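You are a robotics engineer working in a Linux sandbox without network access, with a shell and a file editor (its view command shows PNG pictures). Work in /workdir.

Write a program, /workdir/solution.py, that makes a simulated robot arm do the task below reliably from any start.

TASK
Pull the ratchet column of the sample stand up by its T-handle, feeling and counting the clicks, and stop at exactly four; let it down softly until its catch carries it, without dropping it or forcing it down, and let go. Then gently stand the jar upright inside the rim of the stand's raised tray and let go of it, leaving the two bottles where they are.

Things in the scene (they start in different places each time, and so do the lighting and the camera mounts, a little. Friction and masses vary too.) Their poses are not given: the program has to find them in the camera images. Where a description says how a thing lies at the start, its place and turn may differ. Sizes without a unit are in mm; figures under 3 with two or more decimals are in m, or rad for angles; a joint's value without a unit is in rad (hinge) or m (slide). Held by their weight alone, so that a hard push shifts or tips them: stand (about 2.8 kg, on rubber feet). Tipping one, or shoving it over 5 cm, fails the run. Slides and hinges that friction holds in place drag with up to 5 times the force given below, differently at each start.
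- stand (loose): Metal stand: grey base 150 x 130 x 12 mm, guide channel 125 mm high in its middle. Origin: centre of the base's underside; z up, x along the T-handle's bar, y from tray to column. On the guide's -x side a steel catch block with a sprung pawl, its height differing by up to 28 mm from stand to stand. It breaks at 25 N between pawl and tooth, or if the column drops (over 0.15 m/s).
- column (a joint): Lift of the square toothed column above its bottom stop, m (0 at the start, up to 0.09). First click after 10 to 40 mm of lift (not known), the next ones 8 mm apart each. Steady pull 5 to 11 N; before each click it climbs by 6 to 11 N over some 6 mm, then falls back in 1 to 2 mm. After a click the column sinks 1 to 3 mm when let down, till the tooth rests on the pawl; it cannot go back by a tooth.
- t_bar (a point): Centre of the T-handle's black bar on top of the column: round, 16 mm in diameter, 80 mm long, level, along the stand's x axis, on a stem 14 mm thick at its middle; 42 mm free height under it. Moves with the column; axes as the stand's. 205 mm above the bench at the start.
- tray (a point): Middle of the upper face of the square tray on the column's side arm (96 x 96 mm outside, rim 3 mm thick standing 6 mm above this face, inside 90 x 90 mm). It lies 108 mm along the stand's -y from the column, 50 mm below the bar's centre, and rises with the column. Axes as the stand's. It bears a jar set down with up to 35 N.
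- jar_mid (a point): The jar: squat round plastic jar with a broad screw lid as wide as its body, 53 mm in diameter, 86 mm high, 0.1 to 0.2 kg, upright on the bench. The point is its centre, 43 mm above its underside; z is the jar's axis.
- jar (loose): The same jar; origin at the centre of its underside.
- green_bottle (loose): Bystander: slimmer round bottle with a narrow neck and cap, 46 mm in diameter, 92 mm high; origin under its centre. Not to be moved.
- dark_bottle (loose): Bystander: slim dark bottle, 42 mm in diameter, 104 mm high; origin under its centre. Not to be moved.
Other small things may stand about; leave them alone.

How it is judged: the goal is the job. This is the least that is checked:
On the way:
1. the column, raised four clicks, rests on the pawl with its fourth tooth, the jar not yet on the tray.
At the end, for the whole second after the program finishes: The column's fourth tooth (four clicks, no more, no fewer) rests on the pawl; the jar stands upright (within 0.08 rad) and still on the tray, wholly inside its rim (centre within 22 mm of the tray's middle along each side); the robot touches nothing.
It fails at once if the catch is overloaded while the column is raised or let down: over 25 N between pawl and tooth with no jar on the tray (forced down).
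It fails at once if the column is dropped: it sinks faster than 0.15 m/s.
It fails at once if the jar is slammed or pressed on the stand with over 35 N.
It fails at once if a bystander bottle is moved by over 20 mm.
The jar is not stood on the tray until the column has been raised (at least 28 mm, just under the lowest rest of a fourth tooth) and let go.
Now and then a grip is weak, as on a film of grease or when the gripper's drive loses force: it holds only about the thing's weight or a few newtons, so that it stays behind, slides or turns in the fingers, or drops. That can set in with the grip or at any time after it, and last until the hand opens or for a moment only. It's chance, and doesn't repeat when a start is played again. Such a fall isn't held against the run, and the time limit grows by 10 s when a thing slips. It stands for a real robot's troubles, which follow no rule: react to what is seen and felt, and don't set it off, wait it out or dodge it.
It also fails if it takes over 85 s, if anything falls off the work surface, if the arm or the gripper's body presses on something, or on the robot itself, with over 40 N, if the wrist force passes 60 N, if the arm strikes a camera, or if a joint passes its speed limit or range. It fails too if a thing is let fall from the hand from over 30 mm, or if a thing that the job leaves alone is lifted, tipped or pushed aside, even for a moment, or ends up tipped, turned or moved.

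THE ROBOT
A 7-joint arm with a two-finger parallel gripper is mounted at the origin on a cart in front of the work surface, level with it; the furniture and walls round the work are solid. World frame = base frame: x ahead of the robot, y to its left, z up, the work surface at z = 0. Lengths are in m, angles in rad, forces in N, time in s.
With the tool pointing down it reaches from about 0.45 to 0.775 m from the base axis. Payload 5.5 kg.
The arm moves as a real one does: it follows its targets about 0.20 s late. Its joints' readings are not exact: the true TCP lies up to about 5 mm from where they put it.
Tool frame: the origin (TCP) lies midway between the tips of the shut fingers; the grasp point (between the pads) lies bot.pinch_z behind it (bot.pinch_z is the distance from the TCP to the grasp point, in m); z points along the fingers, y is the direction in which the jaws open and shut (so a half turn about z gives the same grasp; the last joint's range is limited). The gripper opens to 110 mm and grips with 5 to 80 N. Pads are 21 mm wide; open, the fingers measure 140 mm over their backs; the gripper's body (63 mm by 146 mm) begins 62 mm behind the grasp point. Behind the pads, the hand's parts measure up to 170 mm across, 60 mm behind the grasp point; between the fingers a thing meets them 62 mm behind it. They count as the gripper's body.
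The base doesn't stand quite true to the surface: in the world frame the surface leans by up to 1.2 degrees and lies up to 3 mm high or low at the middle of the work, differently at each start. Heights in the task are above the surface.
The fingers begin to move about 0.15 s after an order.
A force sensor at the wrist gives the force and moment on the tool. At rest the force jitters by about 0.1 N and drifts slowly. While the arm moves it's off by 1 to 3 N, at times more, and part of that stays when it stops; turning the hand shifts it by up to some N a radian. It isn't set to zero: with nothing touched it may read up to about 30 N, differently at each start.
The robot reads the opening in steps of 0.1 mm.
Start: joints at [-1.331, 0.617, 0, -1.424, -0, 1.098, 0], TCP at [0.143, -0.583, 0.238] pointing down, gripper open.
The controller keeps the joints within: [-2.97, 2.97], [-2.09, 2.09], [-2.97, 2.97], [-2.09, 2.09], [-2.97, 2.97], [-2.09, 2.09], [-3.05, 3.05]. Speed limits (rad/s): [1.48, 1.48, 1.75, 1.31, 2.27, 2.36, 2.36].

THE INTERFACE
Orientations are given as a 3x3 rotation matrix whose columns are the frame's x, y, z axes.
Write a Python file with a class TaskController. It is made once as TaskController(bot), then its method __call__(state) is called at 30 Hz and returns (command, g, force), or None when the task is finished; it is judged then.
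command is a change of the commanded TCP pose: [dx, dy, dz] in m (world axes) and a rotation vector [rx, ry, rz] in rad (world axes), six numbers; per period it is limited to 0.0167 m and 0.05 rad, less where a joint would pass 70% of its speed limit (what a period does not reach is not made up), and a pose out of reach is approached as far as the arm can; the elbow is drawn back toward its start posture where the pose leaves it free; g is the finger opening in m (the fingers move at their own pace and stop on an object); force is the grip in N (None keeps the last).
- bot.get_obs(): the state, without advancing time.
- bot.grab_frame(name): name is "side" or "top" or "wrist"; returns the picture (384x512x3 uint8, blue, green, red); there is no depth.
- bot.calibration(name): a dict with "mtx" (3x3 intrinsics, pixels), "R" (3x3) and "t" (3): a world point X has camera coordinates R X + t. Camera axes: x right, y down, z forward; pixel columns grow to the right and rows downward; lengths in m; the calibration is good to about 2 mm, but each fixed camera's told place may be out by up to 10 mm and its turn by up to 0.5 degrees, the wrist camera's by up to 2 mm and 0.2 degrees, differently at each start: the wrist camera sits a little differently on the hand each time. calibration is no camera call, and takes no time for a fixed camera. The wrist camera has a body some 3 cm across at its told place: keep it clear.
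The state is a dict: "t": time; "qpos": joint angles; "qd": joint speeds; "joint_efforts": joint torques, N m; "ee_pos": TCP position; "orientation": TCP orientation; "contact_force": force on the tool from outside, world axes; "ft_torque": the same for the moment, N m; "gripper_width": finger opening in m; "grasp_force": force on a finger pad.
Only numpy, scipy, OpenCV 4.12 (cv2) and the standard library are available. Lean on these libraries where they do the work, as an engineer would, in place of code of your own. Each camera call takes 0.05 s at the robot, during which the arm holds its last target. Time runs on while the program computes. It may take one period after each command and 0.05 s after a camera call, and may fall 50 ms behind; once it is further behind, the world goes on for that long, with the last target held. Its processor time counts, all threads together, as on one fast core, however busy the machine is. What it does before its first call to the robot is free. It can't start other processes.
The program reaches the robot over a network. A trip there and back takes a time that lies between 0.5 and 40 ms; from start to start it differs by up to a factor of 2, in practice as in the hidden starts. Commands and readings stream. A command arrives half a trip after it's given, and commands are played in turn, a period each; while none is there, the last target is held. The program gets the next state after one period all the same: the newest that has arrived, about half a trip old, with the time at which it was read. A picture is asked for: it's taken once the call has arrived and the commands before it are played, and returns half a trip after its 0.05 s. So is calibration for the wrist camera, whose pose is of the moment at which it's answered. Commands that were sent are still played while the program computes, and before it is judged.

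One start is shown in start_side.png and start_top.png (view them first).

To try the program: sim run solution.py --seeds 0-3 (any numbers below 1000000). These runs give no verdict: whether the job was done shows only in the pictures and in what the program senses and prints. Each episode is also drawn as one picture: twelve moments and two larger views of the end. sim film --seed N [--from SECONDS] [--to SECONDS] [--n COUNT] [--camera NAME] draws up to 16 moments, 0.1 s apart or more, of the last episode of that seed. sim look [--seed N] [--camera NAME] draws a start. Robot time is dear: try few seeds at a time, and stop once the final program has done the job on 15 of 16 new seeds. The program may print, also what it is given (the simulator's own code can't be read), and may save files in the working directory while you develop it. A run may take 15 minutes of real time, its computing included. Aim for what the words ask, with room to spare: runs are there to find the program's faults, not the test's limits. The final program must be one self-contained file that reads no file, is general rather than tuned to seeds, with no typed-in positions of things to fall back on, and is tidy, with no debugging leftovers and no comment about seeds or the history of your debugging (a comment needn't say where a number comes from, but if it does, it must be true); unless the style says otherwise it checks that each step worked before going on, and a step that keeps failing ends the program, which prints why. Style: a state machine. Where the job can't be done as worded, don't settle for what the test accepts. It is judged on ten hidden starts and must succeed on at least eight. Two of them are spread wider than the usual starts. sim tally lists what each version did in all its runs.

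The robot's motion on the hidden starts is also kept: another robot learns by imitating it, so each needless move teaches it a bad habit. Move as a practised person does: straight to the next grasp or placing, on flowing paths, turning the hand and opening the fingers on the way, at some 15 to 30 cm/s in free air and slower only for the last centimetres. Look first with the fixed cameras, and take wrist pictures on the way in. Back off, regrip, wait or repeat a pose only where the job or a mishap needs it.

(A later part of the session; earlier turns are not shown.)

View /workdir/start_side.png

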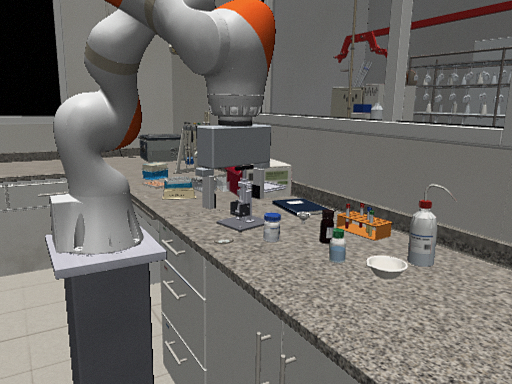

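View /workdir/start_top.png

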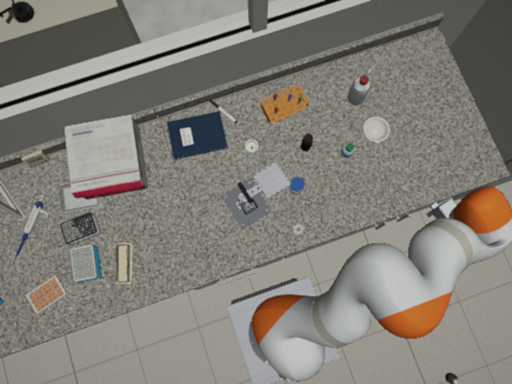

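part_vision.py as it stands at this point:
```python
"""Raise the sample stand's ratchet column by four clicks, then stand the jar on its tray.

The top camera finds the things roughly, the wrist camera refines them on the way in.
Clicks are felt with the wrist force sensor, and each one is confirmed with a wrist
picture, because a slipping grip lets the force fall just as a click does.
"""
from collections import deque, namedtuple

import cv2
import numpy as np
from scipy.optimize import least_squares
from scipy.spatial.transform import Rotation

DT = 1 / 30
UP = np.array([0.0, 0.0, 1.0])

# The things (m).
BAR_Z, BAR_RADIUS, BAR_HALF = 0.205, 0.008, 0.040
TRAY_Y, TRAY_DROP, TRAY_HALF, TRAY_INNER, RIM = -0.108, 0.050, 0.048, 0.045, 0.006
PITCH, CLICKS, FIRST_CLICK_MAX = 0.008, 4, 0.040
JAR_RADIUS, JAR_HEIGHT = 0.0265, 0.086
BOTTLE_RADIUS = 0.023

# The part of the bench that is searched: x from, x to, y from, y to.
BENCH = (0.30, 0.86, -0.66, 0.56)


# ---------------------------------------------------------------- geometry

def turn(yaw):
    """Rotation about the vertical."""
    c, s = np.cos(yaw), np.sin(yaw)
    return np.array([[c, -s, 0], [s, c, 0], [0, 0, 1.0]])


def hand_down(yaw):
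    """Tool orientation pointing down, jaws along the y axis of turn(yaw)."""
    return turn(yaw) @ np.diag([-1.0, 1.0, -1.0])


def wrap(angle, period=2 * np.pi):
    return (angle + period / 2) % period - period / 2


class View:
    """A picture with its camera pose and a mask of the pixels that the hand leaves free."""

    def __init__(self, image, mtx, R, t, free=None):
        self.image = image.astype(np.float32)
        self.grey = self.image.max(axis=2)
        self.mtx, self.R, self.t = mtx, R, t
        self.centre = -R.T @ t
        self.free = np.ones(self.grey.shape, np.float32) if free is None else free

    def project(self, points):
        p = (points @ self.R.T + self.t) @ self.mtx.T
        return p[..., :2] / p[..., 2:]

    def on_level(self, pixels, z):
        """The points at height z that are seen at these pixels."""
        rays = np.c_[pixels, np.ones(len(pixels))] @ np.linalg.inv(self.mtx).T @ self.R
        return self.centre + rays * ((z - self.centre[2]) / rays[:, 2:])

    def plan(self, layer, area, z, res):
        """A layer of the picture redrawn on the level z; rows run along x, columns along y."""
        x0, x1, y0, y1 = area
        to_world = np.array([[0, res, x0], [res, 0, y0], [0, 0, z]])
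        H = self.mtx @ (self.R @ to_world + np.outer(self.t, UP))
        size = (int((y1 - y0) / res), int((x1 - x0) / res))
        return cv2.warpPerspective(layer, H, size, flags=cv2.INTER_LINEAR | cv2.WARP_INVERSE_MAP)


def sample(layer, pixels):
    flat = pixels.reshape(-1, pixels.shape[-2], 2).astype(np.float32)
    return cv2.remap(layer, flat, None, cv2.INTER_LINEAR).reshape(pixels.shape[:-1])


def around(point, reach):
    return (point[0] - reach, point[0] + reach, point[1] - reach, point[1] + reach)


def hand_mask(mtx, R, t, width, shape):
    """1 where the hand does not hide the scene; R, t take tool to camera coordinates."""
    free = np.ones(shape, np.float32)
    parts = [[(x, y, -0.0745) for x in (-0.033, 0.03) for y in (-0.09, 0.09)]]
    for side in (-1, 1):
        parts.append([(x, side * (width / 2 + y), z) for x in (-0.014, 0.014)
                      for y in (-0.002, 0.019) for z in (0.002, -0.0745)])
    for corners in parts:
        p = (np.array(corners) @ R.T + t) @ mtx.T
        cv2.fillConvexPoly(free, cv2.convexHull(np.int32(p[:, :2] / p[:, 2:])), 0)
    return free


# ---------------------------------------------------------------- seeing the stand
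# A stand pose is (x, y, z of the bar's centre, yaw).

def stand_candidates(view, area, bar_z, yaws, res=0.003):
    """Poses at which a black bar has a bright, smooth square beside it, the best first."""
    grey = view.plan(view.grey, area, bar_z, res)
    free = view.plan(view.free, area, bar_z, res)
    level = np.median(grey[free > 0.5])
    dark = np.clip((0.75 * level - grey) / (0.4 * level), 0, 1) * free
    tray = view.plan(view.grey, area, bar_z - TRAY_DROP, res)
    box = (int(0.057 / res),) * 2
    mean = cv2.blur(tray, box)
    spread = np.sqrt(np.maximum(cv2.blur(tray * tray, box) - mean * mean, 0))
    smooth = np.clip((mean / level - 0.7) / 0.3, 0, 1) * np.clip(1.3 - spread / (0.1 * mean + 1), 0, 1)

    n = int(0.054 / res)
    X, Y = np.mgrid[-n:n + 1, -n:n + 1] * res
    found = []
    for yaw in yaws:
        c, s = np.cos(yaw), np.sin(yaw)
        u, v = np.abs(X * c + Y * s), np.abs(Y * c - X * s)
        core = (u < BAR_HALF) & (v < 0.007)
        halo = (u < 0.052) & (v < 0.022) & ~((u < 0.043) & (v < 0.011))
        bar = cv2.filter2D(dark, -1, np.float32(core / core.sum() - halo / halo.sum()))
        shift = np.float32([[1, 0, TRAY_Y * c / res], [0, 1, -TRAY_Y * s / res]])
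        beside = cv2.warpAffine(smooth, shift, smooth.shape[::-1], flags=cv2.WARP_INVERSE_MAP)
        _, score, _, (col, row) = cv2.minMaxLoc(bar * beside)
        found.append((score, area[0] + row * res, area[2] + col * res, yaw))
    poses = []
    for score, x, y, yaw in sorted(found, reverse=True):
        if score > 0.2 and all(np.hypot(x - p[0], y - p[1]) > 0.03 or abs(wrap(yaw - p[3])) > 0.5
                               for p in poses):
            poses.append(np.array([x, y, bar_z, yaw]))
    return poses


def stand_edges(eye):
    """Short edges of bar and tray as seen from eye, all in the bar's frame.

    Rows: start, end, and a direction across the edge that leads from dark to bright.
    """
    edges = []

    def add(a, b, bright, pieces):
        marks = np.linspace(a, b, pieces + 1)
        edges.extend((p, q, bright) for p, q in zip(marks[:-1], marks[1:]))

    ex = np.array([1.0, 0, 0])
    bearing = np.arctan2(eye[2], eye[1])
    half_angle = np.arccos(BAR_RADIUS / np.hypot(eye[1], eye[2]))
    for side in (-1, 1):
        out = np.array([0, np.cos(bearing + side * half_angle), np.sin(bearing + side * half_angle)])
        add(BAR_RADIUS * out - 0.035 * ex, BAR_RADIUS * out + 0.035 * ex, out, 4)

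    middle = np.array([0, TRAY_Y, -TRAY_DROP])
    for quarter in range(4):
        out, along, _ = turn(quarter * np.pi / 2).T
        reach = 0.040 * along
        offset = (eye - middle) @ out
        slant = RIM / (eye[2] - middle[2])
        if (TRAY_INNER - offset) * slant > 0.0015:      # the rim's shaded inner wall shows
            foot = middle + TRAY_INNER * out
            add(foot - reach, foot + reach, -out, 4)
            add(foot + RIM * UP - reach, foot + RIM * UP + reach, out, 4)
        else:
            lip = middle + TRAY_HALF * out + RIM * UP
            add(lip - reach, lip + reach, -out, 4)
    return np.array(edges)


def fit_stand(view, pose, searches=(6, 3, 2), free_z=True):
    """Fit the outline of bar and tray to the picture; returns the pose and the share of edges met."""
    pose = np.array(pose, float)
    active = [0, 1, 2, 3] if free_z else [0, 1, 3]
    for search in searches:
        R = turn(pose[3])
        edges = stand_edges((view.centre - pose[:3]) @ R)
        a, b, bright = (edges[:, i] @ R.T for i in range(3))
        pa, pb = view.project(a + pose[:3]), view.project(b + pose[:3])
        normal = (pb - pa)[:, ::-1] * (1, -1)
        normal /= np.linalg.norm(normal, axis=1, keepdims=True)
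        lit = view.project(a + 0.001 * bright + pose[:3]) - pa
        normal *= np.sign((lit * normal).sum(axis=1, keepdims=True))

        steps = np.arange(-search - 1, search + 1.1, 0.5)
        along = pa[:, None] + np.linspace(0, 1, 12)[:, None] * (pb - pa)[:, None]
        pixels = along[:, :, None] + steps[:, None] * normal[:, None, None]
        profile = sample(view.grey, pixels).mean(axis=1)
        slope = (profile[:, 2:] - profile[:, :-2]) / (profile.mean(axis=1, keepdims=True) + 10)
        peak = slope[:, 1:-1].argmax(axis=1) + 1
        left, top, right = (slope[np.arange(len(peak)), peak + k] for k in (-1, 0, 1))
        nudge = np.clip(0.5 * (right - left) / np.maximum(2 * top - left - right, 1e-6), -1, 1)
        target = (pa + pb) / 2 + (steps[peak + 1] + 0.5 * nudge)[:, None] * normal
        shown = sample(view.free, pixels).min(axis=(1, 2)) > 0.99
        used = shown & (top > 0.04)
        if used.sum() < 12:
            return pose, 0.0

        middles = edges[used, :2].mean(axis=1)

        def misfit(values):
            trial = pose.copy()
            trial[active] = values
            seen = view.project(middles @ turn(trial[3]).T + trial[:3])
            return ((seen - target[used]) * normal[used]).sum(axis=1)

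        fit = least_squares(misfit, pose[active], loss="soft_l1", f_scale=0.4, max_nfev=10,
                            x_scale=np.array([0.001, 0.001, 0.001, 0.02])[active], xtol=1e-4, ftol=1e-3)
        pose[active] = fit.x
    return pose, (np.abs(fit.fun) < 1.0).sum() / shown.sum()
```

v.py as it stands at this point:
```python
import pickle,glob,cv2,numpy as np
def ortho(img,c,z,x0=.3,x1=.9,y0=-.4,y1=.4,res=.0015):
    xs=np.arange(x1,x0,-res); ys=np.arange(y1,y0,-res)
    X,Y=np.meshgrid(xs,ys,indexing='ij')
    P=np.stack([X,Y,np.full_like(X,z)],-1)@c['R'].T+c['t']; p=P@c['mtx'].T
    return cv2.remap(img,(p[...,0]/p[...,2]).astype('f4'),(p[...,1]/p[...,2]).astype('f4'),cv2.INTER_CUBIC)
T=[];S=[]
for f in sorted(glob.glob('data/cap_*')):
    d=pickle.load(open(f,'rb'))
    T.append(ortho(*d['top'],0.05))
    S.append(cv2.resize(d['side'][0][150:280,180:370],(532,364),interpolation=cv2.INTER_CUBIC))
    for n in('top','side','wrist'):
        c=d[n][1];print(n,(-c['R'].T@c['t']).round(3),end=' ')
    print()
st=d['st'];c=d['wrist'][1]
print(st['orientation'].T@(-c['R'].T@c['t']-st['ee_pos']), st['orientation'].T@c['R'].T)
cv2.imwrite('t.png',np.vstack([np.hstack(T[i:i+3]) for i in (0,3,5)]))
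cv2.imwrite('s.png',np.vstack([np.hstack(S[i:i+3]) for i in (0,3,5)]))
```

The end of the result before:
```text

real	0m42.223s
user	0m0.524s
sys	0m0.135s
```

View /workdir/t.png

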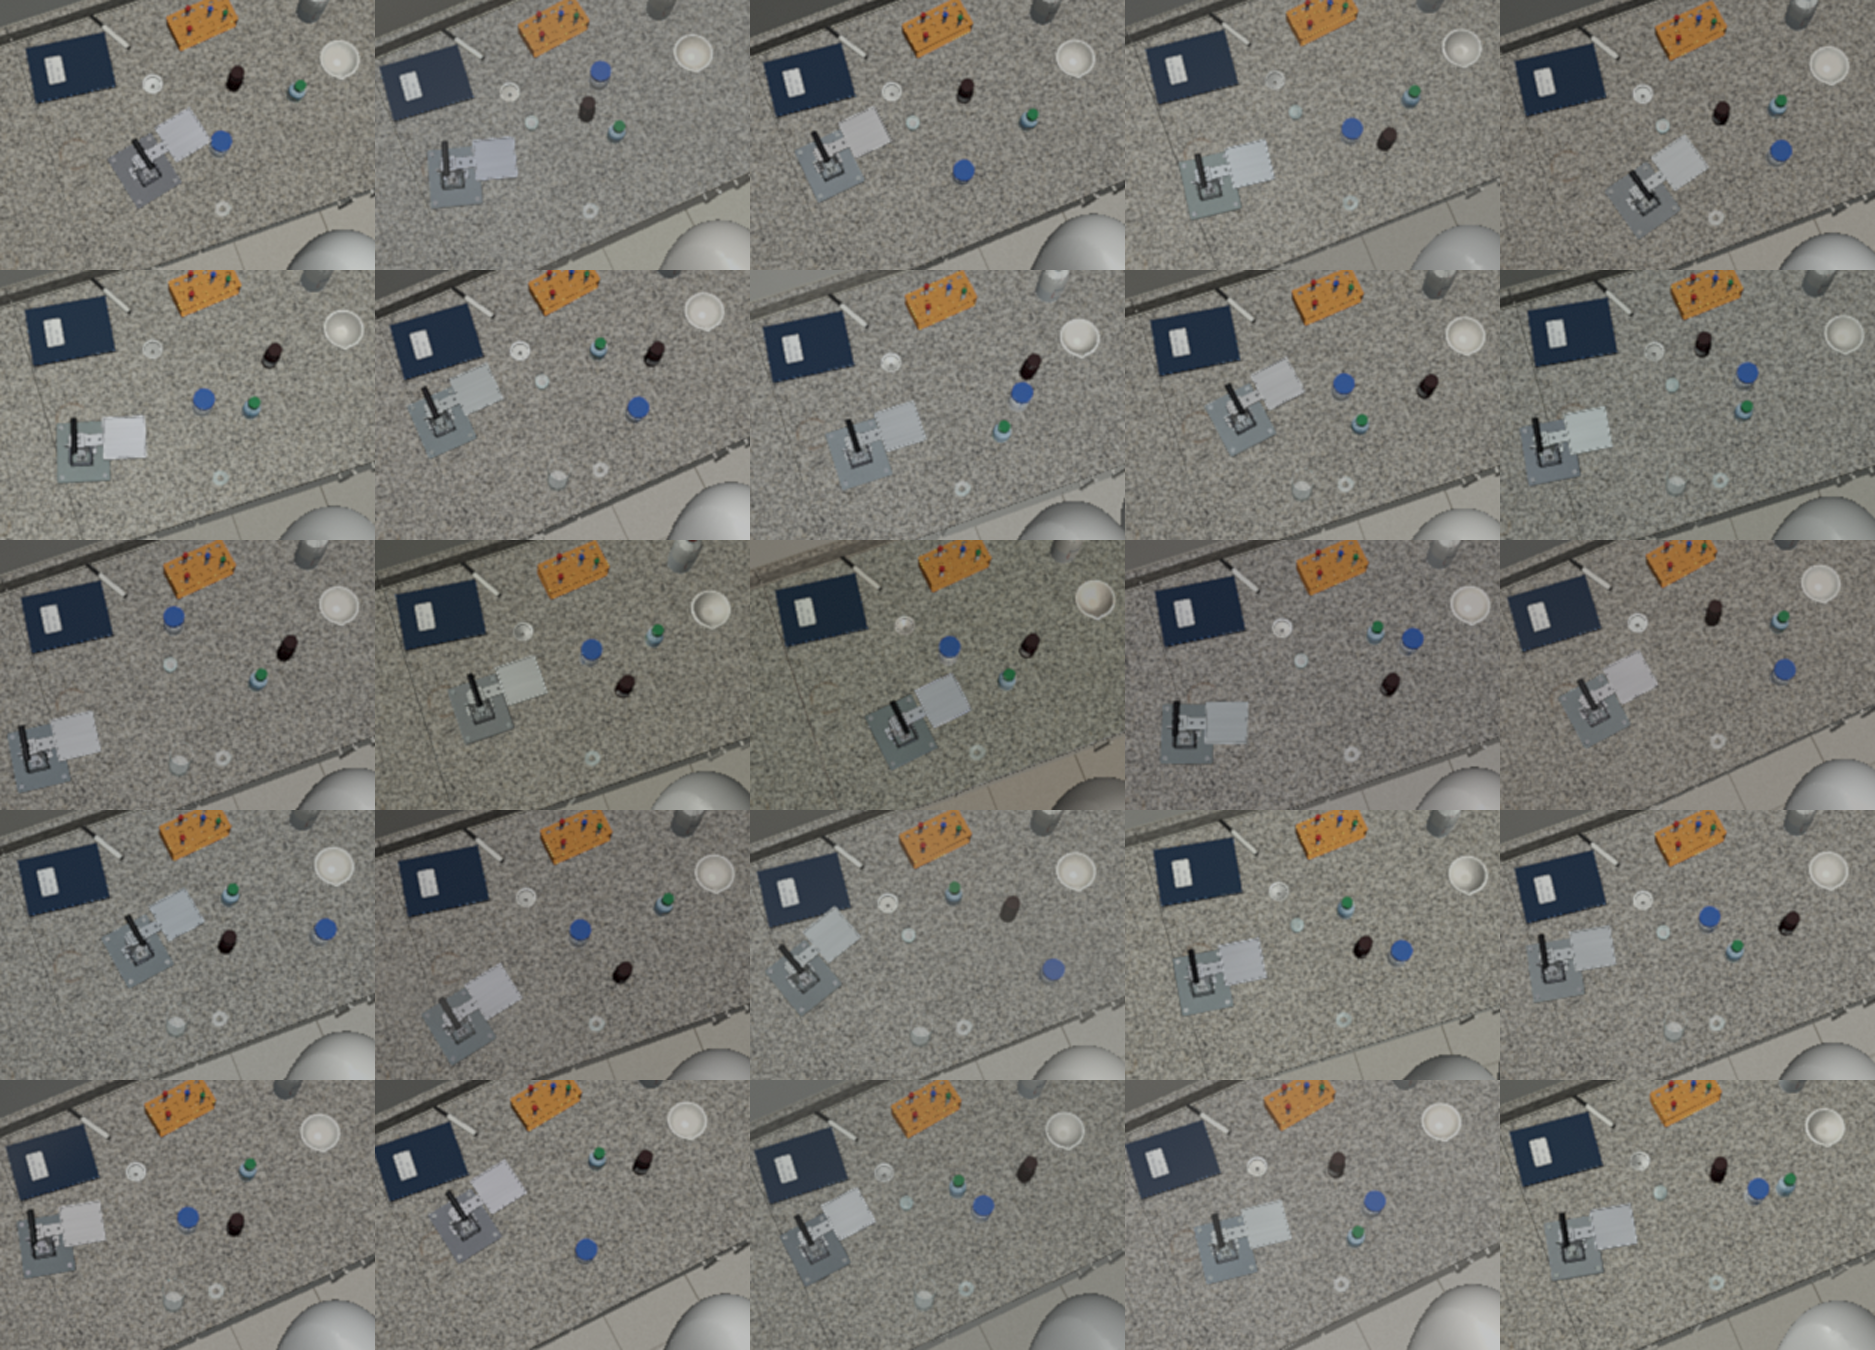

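```bash
cd /workdir; python3 - <<'E'
s=open('part_vision.py').read()
s=s.replace("for x in (-0.033, 0.03) for y in (-0.09, 0.09)]]","for x in (-0.023, 0.06) for y in (-0.09, 0.09)]]").replace("for x in (-0.014, 0.014)","for x in (-0.012, 0.014)").replace("for z in (0.002, -0.0745)","for z in (0.0, -0.0745)")
s=s.replace("searches=(6, 3, 2)","searches=(8, 4, 2)")
a=s.index("        pa, pb = view.project(a + pose[:3])"); b=s.index("        used = shown & (top > 0.04)")
s=s[:a]+'''        target, normal, strength, shown = meet_edges(view, a + pose[:3], b + pose[:3], bright, search)
        used = shown & (strength > 0.04)'''+s[b+len("        used = shown & (top > 0.04)"):]
s=s.replace('''def fit_stand(''','''def meet_edges(view, a, b, bright, search):
    """Look within search pixels of each edge a-b for the steepest step up toward bright.

    Returns the steps' pixels, the edges' normals, the steps' strengths, and which edges show.
    """
    pa, pb = view.project(a), view.project(b)
    normal = (pb - pa)[:, ::-1] * (1, -1)
    normal /= np.linalg.norm(normal, axis=1, keepdims=True)
    normal *= np.sign(((view.project(a + 0.001 * bright) - pa) * normal).sum(axis=1, keepdims=True))
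    steps = np.arange(-search - 1, search + 1.1, 0.5)
    along = pa[:, None] + np.linspace(0, 1, 12)[:, None] * (pb - pa)[:, None]
    pixels = along[:, :, None] + steps[:, None] * normal[:, None, None]
    profile = sample(view.grey, pixels).mean(axis=1)
    slope = (profile[:, 2:] - profile[:, :-2]) / (profile.mean(axis=1, keepdims=True) + 10)
    peak = slope[:, 1:-1].argmax(axis=1) + 1
    left, top, right = (slope[np.arange(len(peak)), peak + k] for k in (-1, 0, 1))
    nudge = np.clip(0.5 * (right - left) / np.maximum(2 * top - left - right, 1e-6), -1, 1)
    target = (pa + pb) / 2 + (steps[peak + 1] + 0.5 * nudge)[:, None] * normal
    return target, normal, top, sample(view.free, pixels).min(axis=(1, 2)) > 0.99


def fit_stand(''')
s=s.replace("            return ((seen - target[used]) * normal[used]).sum(axis=1)","            return np.r_[((seen - target[used]) * normal[used]).sum(axis=1), 10 * (trial - pose)]")
s=s.replace("(np.abs(fit.fun) < 1.0)","(np.abs(fit.fun[:-4]) < 1.0)")
s+='''
def find_stand(view, guess):
    """The stand's pose from a wrist picture, given a guess that is good to some 3 cm."""
    starts = stand_candidates(view, around(guess, 0.19), guess[2], guess[3] + np.radians([-8, -4, 0, 4, 8]))
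    best, best_share = None, 0.75
    for start in [p for p in starts if np.hypot(*(p - guess)[:2]) < 0.05][:1]:
        for along in (0, -0.009, 0.009):
            pose, share = fit_stand(view, start + np.r_[turn(start[3])[:, 0] * along, 0])
            if share > best_share:
                best, best_share = pose, share
            if share > 0.93:
                break
    return best


def jaw_offset(view, tcp, orientation, width):
    """How far along the tool's y axis the camera sees the pads' middle beside the TCP, or None."""
    sides = np.array([-1, 1])[:, None] * orientation[:, 1]
    tips = tcp + sides * width / 2
    reach = 0.005 * orientation[:, 0]
    target, _, strength, _ = meet_edges(view, tips - reach, tips + reach, -sides, 7)
    scale = view.mtx[0, 0] / (view.R @ tcp + view.t)[2]
    across = view.R[:2] @ orientation[:, 1]
    offsets = (target - view.project(tips)) @ across / scale
    return offsets.mean() if strength.min() > 0.15 and np.ptp(offsets) < 0.002 else None


# ---------------------------------------------------------------- seeing the jar

def blueness(view):
    blue, green, red = cv2.split(view.image)
    return (blue - np.maximum(red, 0.5 * (red + green))) / np.median(view.grey[::4, ::4])


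def find_lid(view, area, z, res=0.003):
    """Centre of the blue disc of the lid's size that stands out most at height z, or None."""
    blue = np.clip(view.plan(blueness(view), area, z, res), 0, 0.7)
    n = int(0.042 / res)
    radius = np.hypot(*np.mgrid[-n:n + 1, -n:n + 1]) * res
    core, halo = radius < 0.024, (radius > 0.032) & (radius < 0.042)
    kernel = np.float32(core / core.sum() - halo / halo.sum())
    _, score, _, (col, row) = cv2.minMaxLoc(cv2.filter2D(blue, -1, kernel))
    return np.array([area[0] + row * res, area[2] + col * res, z]) if score > 0.22 else None


def fit_lid(view, centre):
    """Centre of the lid's level upper face, its height told by its size; None if it is not there."""
    blue = blueness(view)
    angles = np.linspace(0, 2 * np.pi, 72, endpoint=False)
    spokes = np.c_[np.cos(angles), np.sin(angles), 0 * angles]
    for band in (0.012, 0.003):
        radii = np.linspace(JAR_RADIUS - band, JAR_RADIUS + band, 49)
        pixels = view.project(centre + spokes[:, None] * radii[:, None])
        profile = sample(blue, pixels)
        fall = profile[:, :-4] - profile[:, 4:]
        weight = np.maximum(fall - 0.6 * fall.max(axis=1, keepdims=True), 0) + 1e-9
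        rim = (pixels[:, 2:-2] * weight[..., None]).sum(axis=1) / weight.sum(axis=1, keepdims=True)
        used = (profile[:, 0] > 0.25) & (profile[:, -1] < 0.7 * profile[:, 0])
        used &= sample(view.free, rim[None])[0] > 0.99
        if used.sum() < 18:
            return None

        def misfit(c):
            return 1000 * (np.linalg.norm(view.on_level(rim[used], c[2]) - c, axis=1) - JAR_RADIUS)

        fit = least_squares(misfit, centre, loss="cauchy", f_scale=band * 80, x_scale=0.001,
                            max_nfev=15, xtol=1e-4, ftol=1e-3)
        centre = fit.x
    return centre if (np.abs(fit.fun) < 0.6).mean() > 0.6 else None

'''
open('part_vision.py','w').write(s)
E
cat > t2.py <<'E'
from part_vision import *
import pickle,glob,time
np.set_printoptions(suppress=True,linewidth=160)
for f in sorted(glob.glob('data/cap_*')):
    d=pickle.load(open(f,'rb'));im,c=d['top'];v=View(im,c['mtx'],c['R'],c['t']);print(find_lid(v,BENCH,.086))
for f in sorted(glob.glob('data/ex_*')):
    log,pics=pickle.load(open(f,'rb'))
    W=[p for p in pics if p[0]=='wrist'];c=W[0][2];o=W[0][4]
    Rh=c['R']@o['orientation'];th=c['R']@o['ee_pos']+c['t']
    fin=W[6][4]['ee_pos'];Rf=W[6][4]['orientation'];yaw=np.arctan2(-Rf[0,1],Rf[1,1])
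    for k,(n,im,c,t0,o,t1) in enumerate(W):
        s=[l[0] for l in log if l[0]['t']==t0][0]
        u=(o['t']-.05-t0)/(o['t']-t0);p=s['ee_pos']*(1-u)+u*o['ee_pos']
        O=s['orientation']@Rotation.from_rotvec(u*Rotation.from_matrix(s['orientation'].T@o['orientation']).as_rotvec()).as_matrix()
        R=Rh@O.T;v=View(im,c['mtx'],R,th-R@p,hand_mask(c['mtx'],Rh,th,s['gripper_width'],im.shape[:2]))
        t=time.process_time()
        j=jaw_offset(v,p,O,s['gripper_width'])
        if 2<=k<7: q=find_stand(v,np.r_[fin[:2],.205,yaw])
        else:
            q=find_lid(v,around(W[9][4]['ee_pos'],.1),.086); q=None if q is None else fit_lid(v,q)
        print(k,None if q is None else (q*1000).round(1),None if j is None else round(j*1000,2),round(time.process_time()-t,3))
E
python3 t2.py
```

```text
[ 0.564 -0.159  0.086]
[ 0.54  -0.213  0.086]
[ 0.609 -0.243  0.086]
[ 0.513 -0.27   0.086]
[ 0.588 -0.324  0.086]
[ 0.444 -0.402  0.086]
[ 0.594 -0.201  0.086]
[ 0.519 -0.459  0.086]
Traceback (most recent call last):
  File "/workdir/t2.py", line 12, in <module>
    s=[l[0] for l in log if l[0]['t']==t0][0]
      ~~~~~~~~~~~~~~~~~~~~~~~~~~~~~~~~~~~~^^^
IndexError: list index out of range
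```

```bash
cd /workdir; sed -i "s/s=\[l\[0\] for l in log if l\[0\]\['t'\]==t0\]\[0\]/s=([l[0] for l in log if l[0]['t']==t0]+[o])[0]/" t2.py; python3 t2.py | tail -30
```

```text
0 None -1.35 0.002
1 [ 504.  -277.9   74.6] -1.35 0.01
2 None -1.36 0.007
3 [ 575.9  119.5  207.2 -327. ] -1.41 0.013
4 [ 576.5  119.3  207.2 -327.2] -1.34 0.013
5 [ 576.5  119.3  207.1 -328. ] -1.39 0.012
6 [ 576.6  119.3  207.4 -328.8] -1.36 0.013
7 [ 503.9 -275.3   76.6] -1.36 0.009
8 [ 504.3 -272.1   79.5] -1.39 0.009
9 [ 504.3 -272.1   80.9] -1.34 0.009
0 None 0.65 0.002
1 [ 572.9 -179.5   76.4] 0.63 0.006
2 None 0.63 0.025
3 [540.5  98.2 202.2 325.4] 0.65 0.012
4 [541.   98.  202.4 327.2] 0.62 0.012
5 [540.9  98.1 202.3 326.7] 0.66 0.013
6 [540.8  98.2 202.7 327.2] 0.66 0.012
7 [ 572.6 -179.5   77.3] 0.63 0.007
8 [ 571.9 -177.7   78. ] 0.63 0.007
9 [ 572.1 -177.4   79.7] 0.63 0.007
0 None -1.15 0.002
1 [ 598.5 -248.2   76.8] -1.07 0.008
2 None -1.09 0.007
3 [ 544.8  160.8  204.2 -277.6] -1.08 0.014
4 [ 545.4  160.   204.4 -277.6] -1.1 0.013
5 [ 545.3  160.1  203.9 -277.7] -1.09 0.013
6 [ 545.3  160.4  204.6 -277.5] -1.07 0.013
7 [ 595.9 -254.6   75.5] -1.11 0.007
8 [ 595.1 -249.6   74.3] -1.08 0.007
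9 [ 595.3 -249.2   77.3] -1.08 0.006
```

```bash
cd /workdir; python3 - <<'E'
s=open('part_vision.py').read()
a=s.index("        fall = profile[:, :-4]"); b=s.index("        used &= sample(view.free, rim[None])")
s=s[:a]+'''        face = np.median(profile[:, 0])
        inside = np.clip((profile / max(face, 0.25) - 0.6) / 0.2, 0, 1)     # the lid's side is duller
        reach = radii[0] + (inside.sum(axis=1) - 0.5) * (radii[1] - radii[0])
        rim = view.project(centre + spokes * reach[:, None])
        used = (inside[:, 0] == 1) & (inside[:, -1] == 0)
'''+s[b:]
s=s.replace("axis=1) - JAR_RADIUS)","axis=1) - LID_FACE)")
s=s.replace("BOTTLE_RADIUS = 0.023\n","LID_FACE = 0.0251      # radius of the lid's flat top as it shows in the pictures\n")
open('part_vision.py','w').write(s)
E
python3 t2.py | tail -30 | grep -E '^[1789] '
```

```text
1 [ 510.1 -271.3   89.5] -1.35 0.011
7 [ 508.9 -271.9   89.8] -1.36 0.009
8 [ 506.8 -272.9   89.8] -1.39 0.007
9 [ 507.  -273.    89.3] -1.34 0.009
1 [ 574.5 -176.3   87.6] 0.63 0.006
7 [ 574.8 -176.6   88.2] 0.63 0.006
8 [ 573.7 -177.9   87.4] 0.63 0.007
9 [ 574.3 -177.7   87.9] 0.63 0.007
1 [ 600.4 -241.4   90.6] -1.07 0.007
7 [ 599.4 -250.4   88.2] -1.11 0.007
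8 [ 597.8 -250.3   84.6] -1.08 0.007
9 [ 598.3 -250.    86.2] -1.08 0.006
```

```bash
cd /workdir; sed -i 's/LID_FACE = 0.0251/LID_FACE = 0.0252/; s/^from collections import deque, namedtuple/from collections import deque\nfrom enum import Enum, auto/' part_vision.py
cat > part_ctrl.py <<'E'

def clutter_points(view, jar, res=0.004):
    """Places round the jar where something other than the speckled bench shows."""
    area, z = around(jar, 0.12), 0.07
    plan = view.plan(view.image, area, z, res)
    bench = np.median(plan, axis=(0, 1))
    odd = np.uint8(np.abs(cv2.blur(plan, (4, 4)) - bench).max(axis=2) > 0.25 * bench.max())
    rows, cols = np.nonzero(cv2.morphologyEx(odd, cv2.MORPH_OPEN, np.ones((3, 3), np.uint8)))
    points = np.c_[area[0] + rows * res, area[2] + cols * res]
    axis = np.linspace(jar, jar * (1, 1, 0), 5)
    own = view.on_level(view.project(axis), z)[:, :2]
    apart = np.linalg.norm(points[:, None] - own, axis=2).min(axis=1)
    return points[apart > JAR_RADIUS + 0.010] - jar[:2]


# ---------------------------------------------------------------- planning
# A hand pose is (x, y, z of the grasp point, yaw, lean).

def tray_centre(stand):
    return stand[:3] + turn(stand[3]) @ (0, TRAY_Y, -TRAY_DROP)


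def stand_points(stand):
    """Points along the tray's rim, its arm and the bar."""
    s = np.linspace(-1, 1, 7)
    rim = [(TRAY_HALF * u, TRAY_Y + TRAY_HALF * v, -TRAY_DROP) for u in s for v in s
           if max(abs(u), abs(v)) == 1]
    arm = [(0.015 * u, v, -TRAY_DROP) for u in (-1, 1) for v in (-0.04, -0.015, 0.015)]
    bar = [(BAR_HALF * u, 0, 0) for u in s]
    return stand[:3] + np.array(rim + arm + bar) @ turn(stand[3]).T


def hand_clearance(pose, points):
    """Least distance between the points and the hand, as it comes straight down to the pose."""
    raised = points[None] - np.linspace(0, 0.2, 11)[:, None, None] * UP
    local = (raised.reshape(-1, 3) - pose[:3]) @ hand_down(*pose[3:])
    outside = np.maximum(np.abs(local[:, None] - HAND_BOXES[:, 0]) - HAND_BOXES[:, 1], 0)
    return np.linalg.norm(outside, axis=2).min()


def reachable(pose):
    wrist = pose[:3] - WRIST_BACK * hand_down(*pose[3:])[:, 2]
    return 0.43 < np.linalg.norm(wrist - SHOULDER) < 0.805 and abs(pose[3] - bearing(pose)) < 2.7


def carried_to(pose, point):
    """The hand pose at point that the arm reaches from pose without turning its wrist."""
    return np.r_[point, pose[3] + bearing(point) - bearing(pose), pose[4]]


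def plan_jar_grasp(point, stand, clutter, yaw_now):
    """The grasp that keeps the fingers off the jar's neighbours and the hand off the stand."""
    obstacles, drop = stand_points(stand), tray_centre(stand) + JAR_GRIP_Z * UP
    best, best_cost = None, np.inf
    for lean in (0, 0.25, -0.25, 0.45, -0.45):
        if best_cost < 4 * abs(lean):
            break
        for yaw in bearing(point) + np.radians(np.arange(-150, 151, 10)):
            pose = np.r_[point, yaw, lean]
            if not (reachable(pose) and reachable(carried_to(pose, drop))):
                continue
            beside = np.maximum(np.abs(clutter @ turn(yaw)[:2, :2]) - (0.011, 0.056), 0)
            finger_room = np.linalg.norm(beside, axis=1).min(initial=1)
            cost = (0.4 * abs(yaw - yaw_now) + 4 * abs(lean) + 80 * max(0.035 - finger_room, 0)
                    + 300 * max(0.025 - hand_clearance(pose, obstacles), 0))
            if cost < best_cost:
                best, best_cost = pose, cost
    return best


# ---------------------------------------------------------------- moving

def to_polar(pose):
    return np.r_[np.hypot(pose[0], pose[1]), bearing(pose), pose[2:]]


def from_polar(q):
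    return np.r_[q[0] * np.cos(q[1]), q[0] * np.sin(q[1]), q[2:]]


class Motion:
    """The commanded hand pose, as a sum of smooth strokes that may overlap.

    Strokes run in polar coordinates about the base, so that long ones keep within reach.
    """

    RAMP = 0.5

    def __init__(self, pose):
        self.q = to_polar(pose)
        self.strokes = []

    @classmethod
    def duration(cls, length, speed):
        cruise = abs(length) / speed
        return cruise + cls.RAMP if cruise > cls.RAMP else max(2 * np.sqrt(cruise * cls.RAMP), 0.25)

    @classmethod
    def progress(cls, t, duration):
        ramp = min(cls.RAMP, duration / 2)
        t = min(max(t, 0), duration)
        edge = min(t, duration - t)
        done = edge - ramp / 2 if edge > ramp else (edge - ramp / np.pi * np.sin(np.pi * edge / ramp)) / 2
        done /= duration - ramp
        return done if t < duration / 2 else 1 - done

    @property
    def pose(self):
        return from_polar(self.q)

    @property
    def goal(self):
        return from_polar(self.q + sum(d * (1 - self.progress(t, T)) for d, T, t in self.strokes))

    @property
    def time_left(self):
        return max((T - t for _, T, t in self.strokes), default=0.0)

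    def swing_time(self, pose):
        a, b = to_polar(self.goal), to_polar(pose)
        length = np.hypot(b[0] - a[0], (b[1] - a[1]) * (a[0] + b[0]) / 2)
        twist = np.hypot(b[3] - a[3] - b[1] + a[1], 1.5 * (b[4] - a[4]))
        return max(self.duration(length, SPEED), self.duration(twist, TURN_SPEED))

    def swing(self, pose, delay=0.0, duration=None):
        """Add a stroke to the pose that leaves the height alone; returns when it will end."""
        duration = duration or self.swing_time(pose)
        self.strokes.append([(to_polar(pose) - to_polar(self.goal)) * (1, 1, 0, 1, 1), duration, -delay])
        return delay + duration

    def climb(self, z, delay=0.0, speed=0.2):
        """Add a vertical stroke to the height z; returns when it will end."""
        rise = z - self.goal[2]
        duration = self.duration(rise, speed)
        self.strokes.append([np.array([0, 0, rise, 0, 0]), duration, -delay])
        return delay + duration

    def shift(self, step):
        self.q = to_polar(self.pose + np.r_[step, 0, 0])

    def stop(self):
        self.strokes = []

    def advance(self):
        for stroke in self.strokes:
            delta, duration, t = stroke
            self.q = self.q + delta * (self.progress(t + DT, duration) - self.progress(t, duration))
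            stroke[2] += DT
        self.strokes = [s for s in self.strokes if s[2] < s[1]]


# ---------------------------------------------------------------- the state machine

class State(Enum):
    SURVEY = auto()
    REACH_BAR = auto()
    GRIP_BAR = auto()
    PULL = auto()
    LET_DOWN = auto()
    RELEASE_BAR = auto()
    REACH_JAR = auto()
    GRIP_JAR = auto()
    CARRY = auto()
    SET_DOWN = auto()
    RELEASE_JAR = auto()
    FIND_JAR = auto()
    DONE = auto()


class Failure(Exception):
    """The job cannot go on."""


class TaskController:
    """Each state is a generator that yields once per period and returns the next state."""

    def __init__(self, bot):
        self.bot = bot
        self.state = State.SURVEY
        self.handler = self.survey()
        self.tries = {}
        self.obs = self.motion = self.sent = None
        self.forces = deque(maxlen=5)
        self.opening, self.grip = 0.110, None
        self.wrist = None               # the wrist camera's intrinsics and its pose on the hand
        self.jaw_seen = False
        self.stand = self.lid = self.clutter = None
        self.bottom_z = None            # height of the bar with the column on its bottom stop
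        self.first_click = None         # the column's lift at the first click
        self.clicks = 0
        self.zero = np.zeros(3)         # the force reading with nothing touched
        self.held = None                # the held thing's height above the grasp point

    def __call__(self, obs):
        self.obs = obs
        self.forces.append(np.array(obs["contact_force"]))
        try:
            while self.state is not State.DONE:
                try:
                    next(self.handler)
                    return self.command(), self.opening, self.grip
                except StopIteration as end:
                    self.enter(end.value)
        except Failure as why:
            print(f"Stopped in {self.state.name}: {why}")
        return None

    def enter(self, state):
        self.tries[state] = self.tries.get(state, 0) + 1
        if self.tries[state] > MAX_TRIES:
            raise Failure(f"{state.name} has been tried {MAX_TRIES} times without success")
        self.state = state
        if state is not State.DONE:
            self.handler = getattr(self, state.name.lower())()

    def command(self):
        self.motion.advance()
        pose = self.motion.pose
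        orientation = hand_down(*pose[3:])
        tcp = pose[:3] + self.bot.pinch_z * orientation[:, 2]
        (last_tcp, last_orientation), self.sent = self.sent, (tcp, orientation)
        return np.r_[tcp - last_tcp, Rotation.from_matrix(orientation @ last_orientation.T).as_rotvec()]

    # ---- senses

    @property
    def point(self):
        """Where the grasp point is now."""
        return self.obs["ee_pos"] - self.bot.pinch_z * self.obs["orientation"][:, 2]

    @property
    def force(self):
        return self.forces[-1] - self.zero

    def take_zero(self):
        self.zero = np.mean(self.forces, axis=0)

    def look_top(self):
        calibration = self.bot.calibration("top")
        return View(self.bot.grab_frame("top"), *(calibration[k] for k in ("mtx", "R", "t")))

    def look_wrist(self):
        """A wrist picture, and where the grasp point was when it was taken."""
        before = self.bot.get_obs()
        image = self.bot.grab_frame("wrist")
        after = self.bot.get_obs()
        share = np.clip(1 - CAMERA_TIME / max(after["t"] - before["t"], CAMERA_TIME), 0, 1)
        tcp = before["ee_pos"] + share * (after["ee_pos"] - before["ee_pos"])
        turned = Rotation.from_matrix(after["orientation"] @ before["orientation"].T).as_rotvec()
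        orientation = Rotation.from_rotvec(share * turned).as_matrix() @ before["orientation"]

        mtx, R_hand, t_hand = self.wrist
        R = R_hand @ orientation.T
        width = before["gripper_width"]
        free = hand_mask(mtx, R_hand, t_hand, width, image.shape[:2])
        view = View(image, mtx, R, t_hand - R @ tcp, free)
        if not self.jaw_seen and abs(after["gripper_width"] - width) < 0.0003:
            offset = jaw_offset(view, tcp, orientation, width)
            if offset is not None:
                self.jaw_seen = True
                self.wrist = mtx, R_hand, t_hand + offset * R_hand[:, 1]
                view = View(image, mtx, R, self.wrist[2] - R @ tcp, free)
        return view, tcp - self.bot.pinch_z * orientation[:, 2]

    def see_stand(self):
        """Update the stand's pose from a wrist picture; False if it was not made out."""
        pose = find_stand(self.look_wrist()[0], self.stand)
        if pose is not None:
            self.stand = pose
        return pose is not None

    def see_column(self, expected):
        """The bar's height above the grasp point, about which there is an expectation, or None."""
        view, point = self.look_wrist()
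        for lower in (0, 0.008, 0.016, 0.026, 0.038, 0.050):
            pose, share = fit_stand(view, np.r_[self.stand[:2], point[2] + expected - lower, self.stand[3]])
            if share > 0.8:
                self.stand = pose
                return pose[2] - point[2]
        return None

    def see_jar(self):
        """Update the lid's place from a wrist picture; False if it was not made out."""
        view, _ = self.look_wrist()
        lid = find_lid(view, around(self.lid, 0.08), self.lid[2])
        lid = None if lid is None else fit_lid(view, lid)
        if lid is None or abs(lid[2] - self.lid[2]) > 0.02:
            return False
        self.lid = lid
        return True

    def see_held_jar(self):
        """The height of the held jar's lid above the grasp point, or None."""
        view, point = self.look_wrist()
        for lower in (0, 0.015, 0.030):
            lid = fit_lid(view, point + (self.held - lower) * UP)
            if lid is not None and np.hypot(*(lid - point)[:2]) < 0.02:
                return lid[2] - point[2]
        return None

    # ---- steps that the states share

    def wait(self, seconds):
        for _ in range(round(seconds / DT)):
            yield

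    def run_until(self, time_left):
        while self.motion.time_left > time_left:
            yield

    def arrive(self, tolerance):
        yield from self.run_until(0)
        for _ in range(45):
            if np.linalg.norm(self.point - self.motion.pose[:3]) < tolerance:
                return
            yield
        raise Failure("the arm does not reach its target")

    def insist(self, see, what):
        for _ in range(5):
            if see():
                return
            yield from self.wait(0.2)
        raise Failure(f"the wrist camera does not show the {what}")

    def give_way(self):
        """Follow sideways forces, so that the stand is neither tipped nor shoved."""
        side = self.force * (1, 1, 0)
        excess = side * max(1 - 0.7 / max(np.linalg.norm(side), 1e-6), 0)
        self.motion.shift(np.clip(GIVE * excess, -0.005, 0.005) * DT)

    def close(self, grip, size, comply=False):
        """Shut the fingers; True if they stop on a thing of this size."""
        self.opening, self.grip = 0.0, grip
        widths = deque(maxlen=3)
        for tick in range(60):
            if comply:
                if self.obs["gripper_width"] > size + 0.012:
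                    self.take_zero()
                self.give_way()
            yield
            widths.append(self.obs["gripper_width"])
            if tick > 8 and np.ptp(widths) < 0.00025 and widths[-1] < size + 0.006:
                break
        return abs(widths[-1] - size) < 0.005

    def open(self, opening, clear):
        self.opening = opening
        for _ in range(45):
            if self.obs["gripper_width"] > clear:
                return
            yield
        raise Failure("the fingers do not open")

    def tray_exposure(self, pose):
        """For a swing to the pose: when the hand is first and last near the tray (or None)."""
        duration = self.motion.swing_time(pose)
        a, b = to_polar(self.motion.goal), to_polar(pose)
        tray = tray_centre(self.stand)
        near = [t for t in np.linspace(0, duration, 25)
                if np.hypot(*(from_polar(a + (b - a) * Motion.progress(t, duration))[:2] - tray[:2])) < 0.17]
        return (near[0], near[-1]) if near else None

    # ---- states

    def survey(self):
        """Find stand, jar and the jar's neighbours with the top camera."""
        tcp, orientation = self.obs["ee_pos"], self.obs["orientation"]
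        self.sent = tcp, orientation
        self.motion = Motion(np.r_[self.point, np.arctan2(-orientation[0, 1], orientation[1, 1]), 0])
        camera = self.bot.calibration("wrist")
        self.wrist = camera["mtx"], camera["R"] @ orientation, camera["R"] @ tcp + camera["t"]
        self.look_wrist()
        for _ in range(3):
            view = self.look_top()
            starts = stand_candidates(view, BENCH, BAR_Z, np.radians(np.arange(-180, 180, 8)))[:4]
            fits = [fit_stand(view, start, (2, 1), free_z=False) for start in starts]
            ranked = [share - 0.15 * rank for rank, (_, share) in enumerate(fits)]
            self.lid = find_lid(view, BENCH, JAR_HEIGHT)
            if fits and max(ranked) > 0.45 and self.lid is not None:
                self.stand = fits[np.argmax(ranked)][0]
                self.clutter = clutter_points(view, self.lid)
                return State.REACH_BAR
            yield
        raise Failure("the top camera does not show both the stand and the jar")

    def bar_pose(self):
        yaw = self.stand[3]
        return np.r_[self.stand[:2], self.stand[2] - BAR_DEPTH, bearing(self.stand) + wrap(yaw - bearing(self.stand), np.pi), 0]

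    def reach_bar(self):
        """Swing over the bar and come down round it, correcting by two wrist pictures."""
        motion = self.motion
        self.opening = BAR_OPENING
        motion.climb(self.stand[2] + 0.105, speed=0.08)
        end = motion.swing(self.bar_pose())
        motion.climb(self.stand[2] + 0.040, delay=end - 0.2, speed=0.12)
        yield from self.wait(end)
        if self.see_stand():
            motion.swing(self.bar_pose(), duration=0.55)
        yield from self.run_until(0.25)
        yield from self.insist(self.see_stand, "stand")
        self.bottom_z = self.stand[2]
        off = np.hypot(*(self.stand - motion.goal[:4])[:2])
        end = motion.swing(self.bar_pose())
        motion.climb(self.bar_pose()[2], delay=end if off > 0.006 else 0, speed=0.08)
        return State.GRIP_BAR

    def grip_bar(self):
        yield from self.arrive(0.003)
        if not (yield from self.close(BAR_GRIP, 2 * BAR_RADIUS, comply=True)):
            return State.RELEASE_BAR
        self.held = self.see_column(self.stand[2] - self.point[2])
        return State.RELEASE_BAR if self.held is None else State.PULL

    def pull(self):
        """Pull steadily; a click is a fall of the force after a climb, with the bar still in place."""
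        trail = deque()                 # (lift, pull) over the last 10 mm
        speed, checked = 0.0, self.point[2]
        while True:
            lift = self.point[2] + self.held - self.bottom_z
            pull = -self.force[2]
            trail.append((lift, pull))
            while trail[0][0] < lift - 0.010:
                trail.popleft()
            lifts, pulls = np.array(trail).T
            peak = pulls.argmax()
            fell = pulls[peak] - pull > 3.5
            if fell or self.point[2] > checked + 0.012:
                checked = self.point[2]
                held = self.see_column(self.held)
                print(round(self.obs['t'],2), fell, lift, held, self.held)
                if held is None or self.held - held > SLIP:
                    return State.LET_DOWN
            if fell:
                if self.first_click is None:
                    self.first_click = lift
                self.clicks += 1
                trail.clear()
                if self.clicks == CLICKS:
                    return State.LET_DOWN
            if pull > 28 or lift > 0.072:
                return State.LET_DOWN
            speed = min(speed + 0.04 * DT, PULL_SPEED)
            self.motion.shift(speed * DT * UP)
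            self.give_way()
            yield

    def let_down(self):
        yield from self.wait(0.3)
        for _ in range(300):
            if self.force[2] > 3:
                break
            self.motion.shift(-0.004 * DT * UP)
            self.give_way()
            yield
        yield from self.wait(0.5)
        return State.RELEASE_BAR

    def release_bar(self):
        yield from self.open(BAR_OPENING, 0.026)
        held = self.see_column(self.held or 0)
        print('rest', held, self.stand[2] - self.bottom_z, self.clicks, self.first_click)
        return State.REACH_JAR

    def jar_point(self):
        return self.lid - (JAR_HEIGHT - JAR_GRIP_Z) * UP

    def reach_jar(self):
        """Rise off the bar, swing over the jar and come down round it, correcting by two pictures."""
        motion = self.motion
        pose = plan_jar_grasp(self.jar_point(), self.stand, self.clutter, motion.goal[3])
        if pose is None:
            raise Failure("no grasp of the jar is within reach")
        near = self.tray_exposure(pose)
        start = max(motion.climb(self.stand[2] + 0.045, speed=0.15) - 0.3, 0)
        end = motion.swing(pose, delay=start)
        sink = Motion.duration(motion.goal[2] - pose[2] - 0.075, 0.2)
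        motion.climb(pose[2] + 0.075, delay=max(start + (near[1] if near else 0) - 0.25, end + 0.35 - sink))
        yield from self.wait(start + 0.3)
        self.opening = JAR_OPENING
        yield from self.wait(end - start - 0.5)
        if self.see_jar():
            motion.swing(np.r_[self.jar_point(), pose[3:]], duration=0.5)
        yield from self.run_until(0.25)
        yield from self.insist(self.see_jar, "jar")
        off = np.hypot(*(self.lid - motion.goal[:3])[:2])
        end = motion.swing(np.r_[self.jar_point(), pose[3:]])
        motion.climb(self.jar_point()[2], delay=end if off > 0.006 else 0, speed=0.12)
        return State.GRIP_JAR

    def grip_jar(self):
        yield from self.arrive(0.004)
        if not (yield from self.close(JAR_GRIP, 2 * JAR_RADIUS)):
            return State.FIND_JAR
        self.held = self.lid[2] - self.point[2]
        return State.CARRY

    def carry(self):
        motion = self.motion
        tray = tray_centre(self.stand)
        pose = carried_to(motion.goal, tray + (JAR_HEIGHT - self.held) * UP)
        near = self.tray_exposure(pose)
        top = motion.climb(pose[2] + 0.028, speed=0.22)
        end = motion.swing(pose, delay=max(0.6, top - near[0] - 0.25))
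        yield from self.wait(0.5)
        print(self.held, self.see_held_jar())
        yield from self.run_until(0.3)
        print(self.held, self.see_held_jar(), self.stand, self.see_stand(), self.stand)
        motion.climb(pose[2] + 0.005, delay=0.2, speed=0.06)
        yield from self.run_until(0.1)
        return State.SET_DOWN

    def set_down(self):
        self.take_zero()
        for _ in range(90):
            if self.force[2] > 4:
                break
            self.motion.shift(-0.006 * DT * UP)
            yield
        yield from self.wait(0.4)
        return State.RELEASE_JAR

    def release_jar(self):
        yield from self.open(JAR_OPENING, 0.064)
        self.motion.climb(self.motion.goal[2] + 0.06, speed=0.15)
        yield from self.arrive(0.01)
        self.lid = tray_centre(self.stand) + JAR_HEIGHT * UP
        print(self.lid, self.see_jar(), self.lid)
        return State.DONE

    def find_jar(self):
        yield
        return State.DONE
E
python3 - <<'E'
s=open('/workdir/part_vision.py').read()
s=s.replace('''def hand_down(yaw):
    """Tool orientation pointing down, jaws along the y axis of turn(yaw)."""
    return turn(yaw) @ np.diag([-1.0, 1.0, -1.0])
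''','''def hand_down(yaw, lean):
    """Tool orientation: jaws along turn(yaw)'s y axis, the hand leaning toward its x axis."""
    c, s = np.cos(lean), np.sin(lean)
    return turn(yaw) @ np.array([[-c, 0, -s], [0, 1.0, 0], [s, 0, -c]])


def bearing(point):
    return np.arctan2(point[1], point[0])
''')
s=s.replace("bearing = np.arctan2(eye[2], eye[1])","toward = np.arctan2(eye[2], eye[1])").replace("np.cos(bearing + side * half_angle), np.sin(bearing + side","np.cos(toward + side * half_angle), np.sin(toward + side")
s=s.replace('''# The part of the bench''','''# The robot (m, s).
SHOULDER, WRIST_BACK = np.array([0, 0, 0.36]), 0.272
CAMERA_TIME = 0.05
HAND_BOXES = np.array([                                 # centre, half sizes; about the grasp point
    [(0, 0, -0.025), (0.012, 0.056, 0.038)],            # fingers
    [(0, 0, -0.100), (0.032, 0.085, 0.040)],            # body
    [(-0.060, 0, -0.126), (0.026, 0.020, 0.020)],       # camera
    [(0, 0, -0.230), (0.060, 0.060, 0.090)]])           # wrist

# How the job is done (m, s, N).
SPEED, TURN_SPEED = 0.28, 1.0
BAR_OPENING, BAR_GRIP, BAR_DEPTH = 0.050, 60.0, 0.002
JAR_OPENING, JAR_GRIP, JAR_GRIP_Z = 0.080, 30.0, 0.060
PULL_SPEED = 0.012
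GIVE = 0.0004           # sideways speed per newton of sideways force
SLIP = 0.0015
MAX_TRIES = 5

# The part of the bench''')
open('/workdir/part_vision.py','w').write(s)
E
cat > devtail.py <<'E'

import pickle,time
class Spy:
    def __init__(s,b): s.b=b;s.pinch_z=b.pinch_z;s.pics=[]
    def get_obs(s): return s.b.get_obs()
    def calibration(s,n): return s.b.calibration(n)
    def grab_frame(s,n): return s.b.grab_frame(n)
Base=TaskController
class TaskController(Base):
    def __init__(s,bot):
        super().__init__(bot);s.log=[];s.views=[];s.ev=[]
    def look_wrist(s):
        v,p=super().look_wrist();s.views.append((s.obs['t'],s.state.name,np.uint8(v.image),v.mtx,v.R,v.t,v.free>0,p));return v,p
    def look_top(s):
        v=super().look_top();s.views.append((s.obs['t'],'top',np.uint8(v.image),v.mtx,v.R,v.t,v.free>0,None));return v
    def enter(s,st):
        s.ev.append('%s@%.1f'%(st.name,s.obs['t']));super().enter(st)
    def __call__(s,o):
        try: r=super().__call__(o)
        except Exception:
            import traceback;traceback.print_exc();print(traceback.format_exc());r=None
        s.log.append((o,s.state.name,s.motion.pose,s.zero.copy(),s.clicks))
        if r is None:
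            tag='%d'%(time.time()*1000%1e9);print(tag,' '.join(s.ev))
            pickle.dump((s.log,s.views),open('/workdir/data/run_%s.pkl'%tag,'wb'))
        return r
E
cat > mk.sh <<'E'
cd /workdir; cat part_vision.py part_ctrl.py > solution.py; cat solution.py devtail.py > dev.py
E
sh mk.sh; sim run dev.py --seeds 0-1
```

```text
seed 0: ran (18.82 s, 0.13 s of it while the program computed)
  peaks (forces smoothed over 0.04 s; joint_speed as a share of its limit): {'wrist_N': 24.32, 'joint_speed': 0.31}
  printed:
    rest 0.002409565882923348 0.0004476504105721535 0 None
    0.025825891381996396 None
    0.025825891381996396 None [ 0.57715514  0.12057515  0.20773297 -0.33041121] True [ 0.57539778  0.1191563   0.20906859 -0.33436918]
    [0.53995506 0.01713761 0.24506859] True [0.54279378 0.01649532 0.24563686]
    220031431 REACH_BAR@0.0 GRIP_BAR@4.7 RELEASE_BAR@6.2 REACH_JAR@6.5 GRIP_JAR@9.2 CARRY@10.8 SET_DOWN@13.9 RELEASE_JAR@16.3 DONE@17.4
seed 1: ran (24.07 s, 0.18 s of it while the program computed)
  peaks (forces smoothed over 0.04 s; joint_speed as a share of its limit): {'wrist_N': 18.98, 'joint_speed': 0.37}
  printed:
    7.62 False 0.01299818990215329 0.00266081720483477 0.002633123339697896
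    8.32 True 0.020350173508094593 0.002659445684159989 0.002633123339697896
    9.06 True 0.0283454729181446 0.0026733585109786073 0.002633123339697896
    9.79 True 0.03635219157798622 0.002664303200362622 0.002633123339697896
    10.53 True 0.04432996765430708 0.002657175242208848 0.002633123339697896
    rest 0.002788430063544539 0.042787402881194425 4 0.020350173508094593
    0.025778692280412713 None
    0.025778692280412713 None [0.54154449 0.097649   0.24517047 0.32727335] False [0.54154449 0.097649   0.24517047 0.32727335]
    [ 0.57626242 -0.00461862  0.28117047] True [ 0.57619605 -0.00495652  0.28361672]
    220027507 REACH_BAR@0.0 GRIP_BAR@4.6 PULL@6.2 LET_DOWN@10.5 RELEASE_BAR@12.6 REACH_JAR@12.9 GRIP_JAR@15.8 CARRY@17.4 SET_DOWN@20.5 RELEASE_JAR@21.5 DONE@22.6
seed 0 drawn, picture: /workdir/pics/film_13_0.png
seed 1 drawn, picture: /workdir/pics/film_13_1.png
2 run
```

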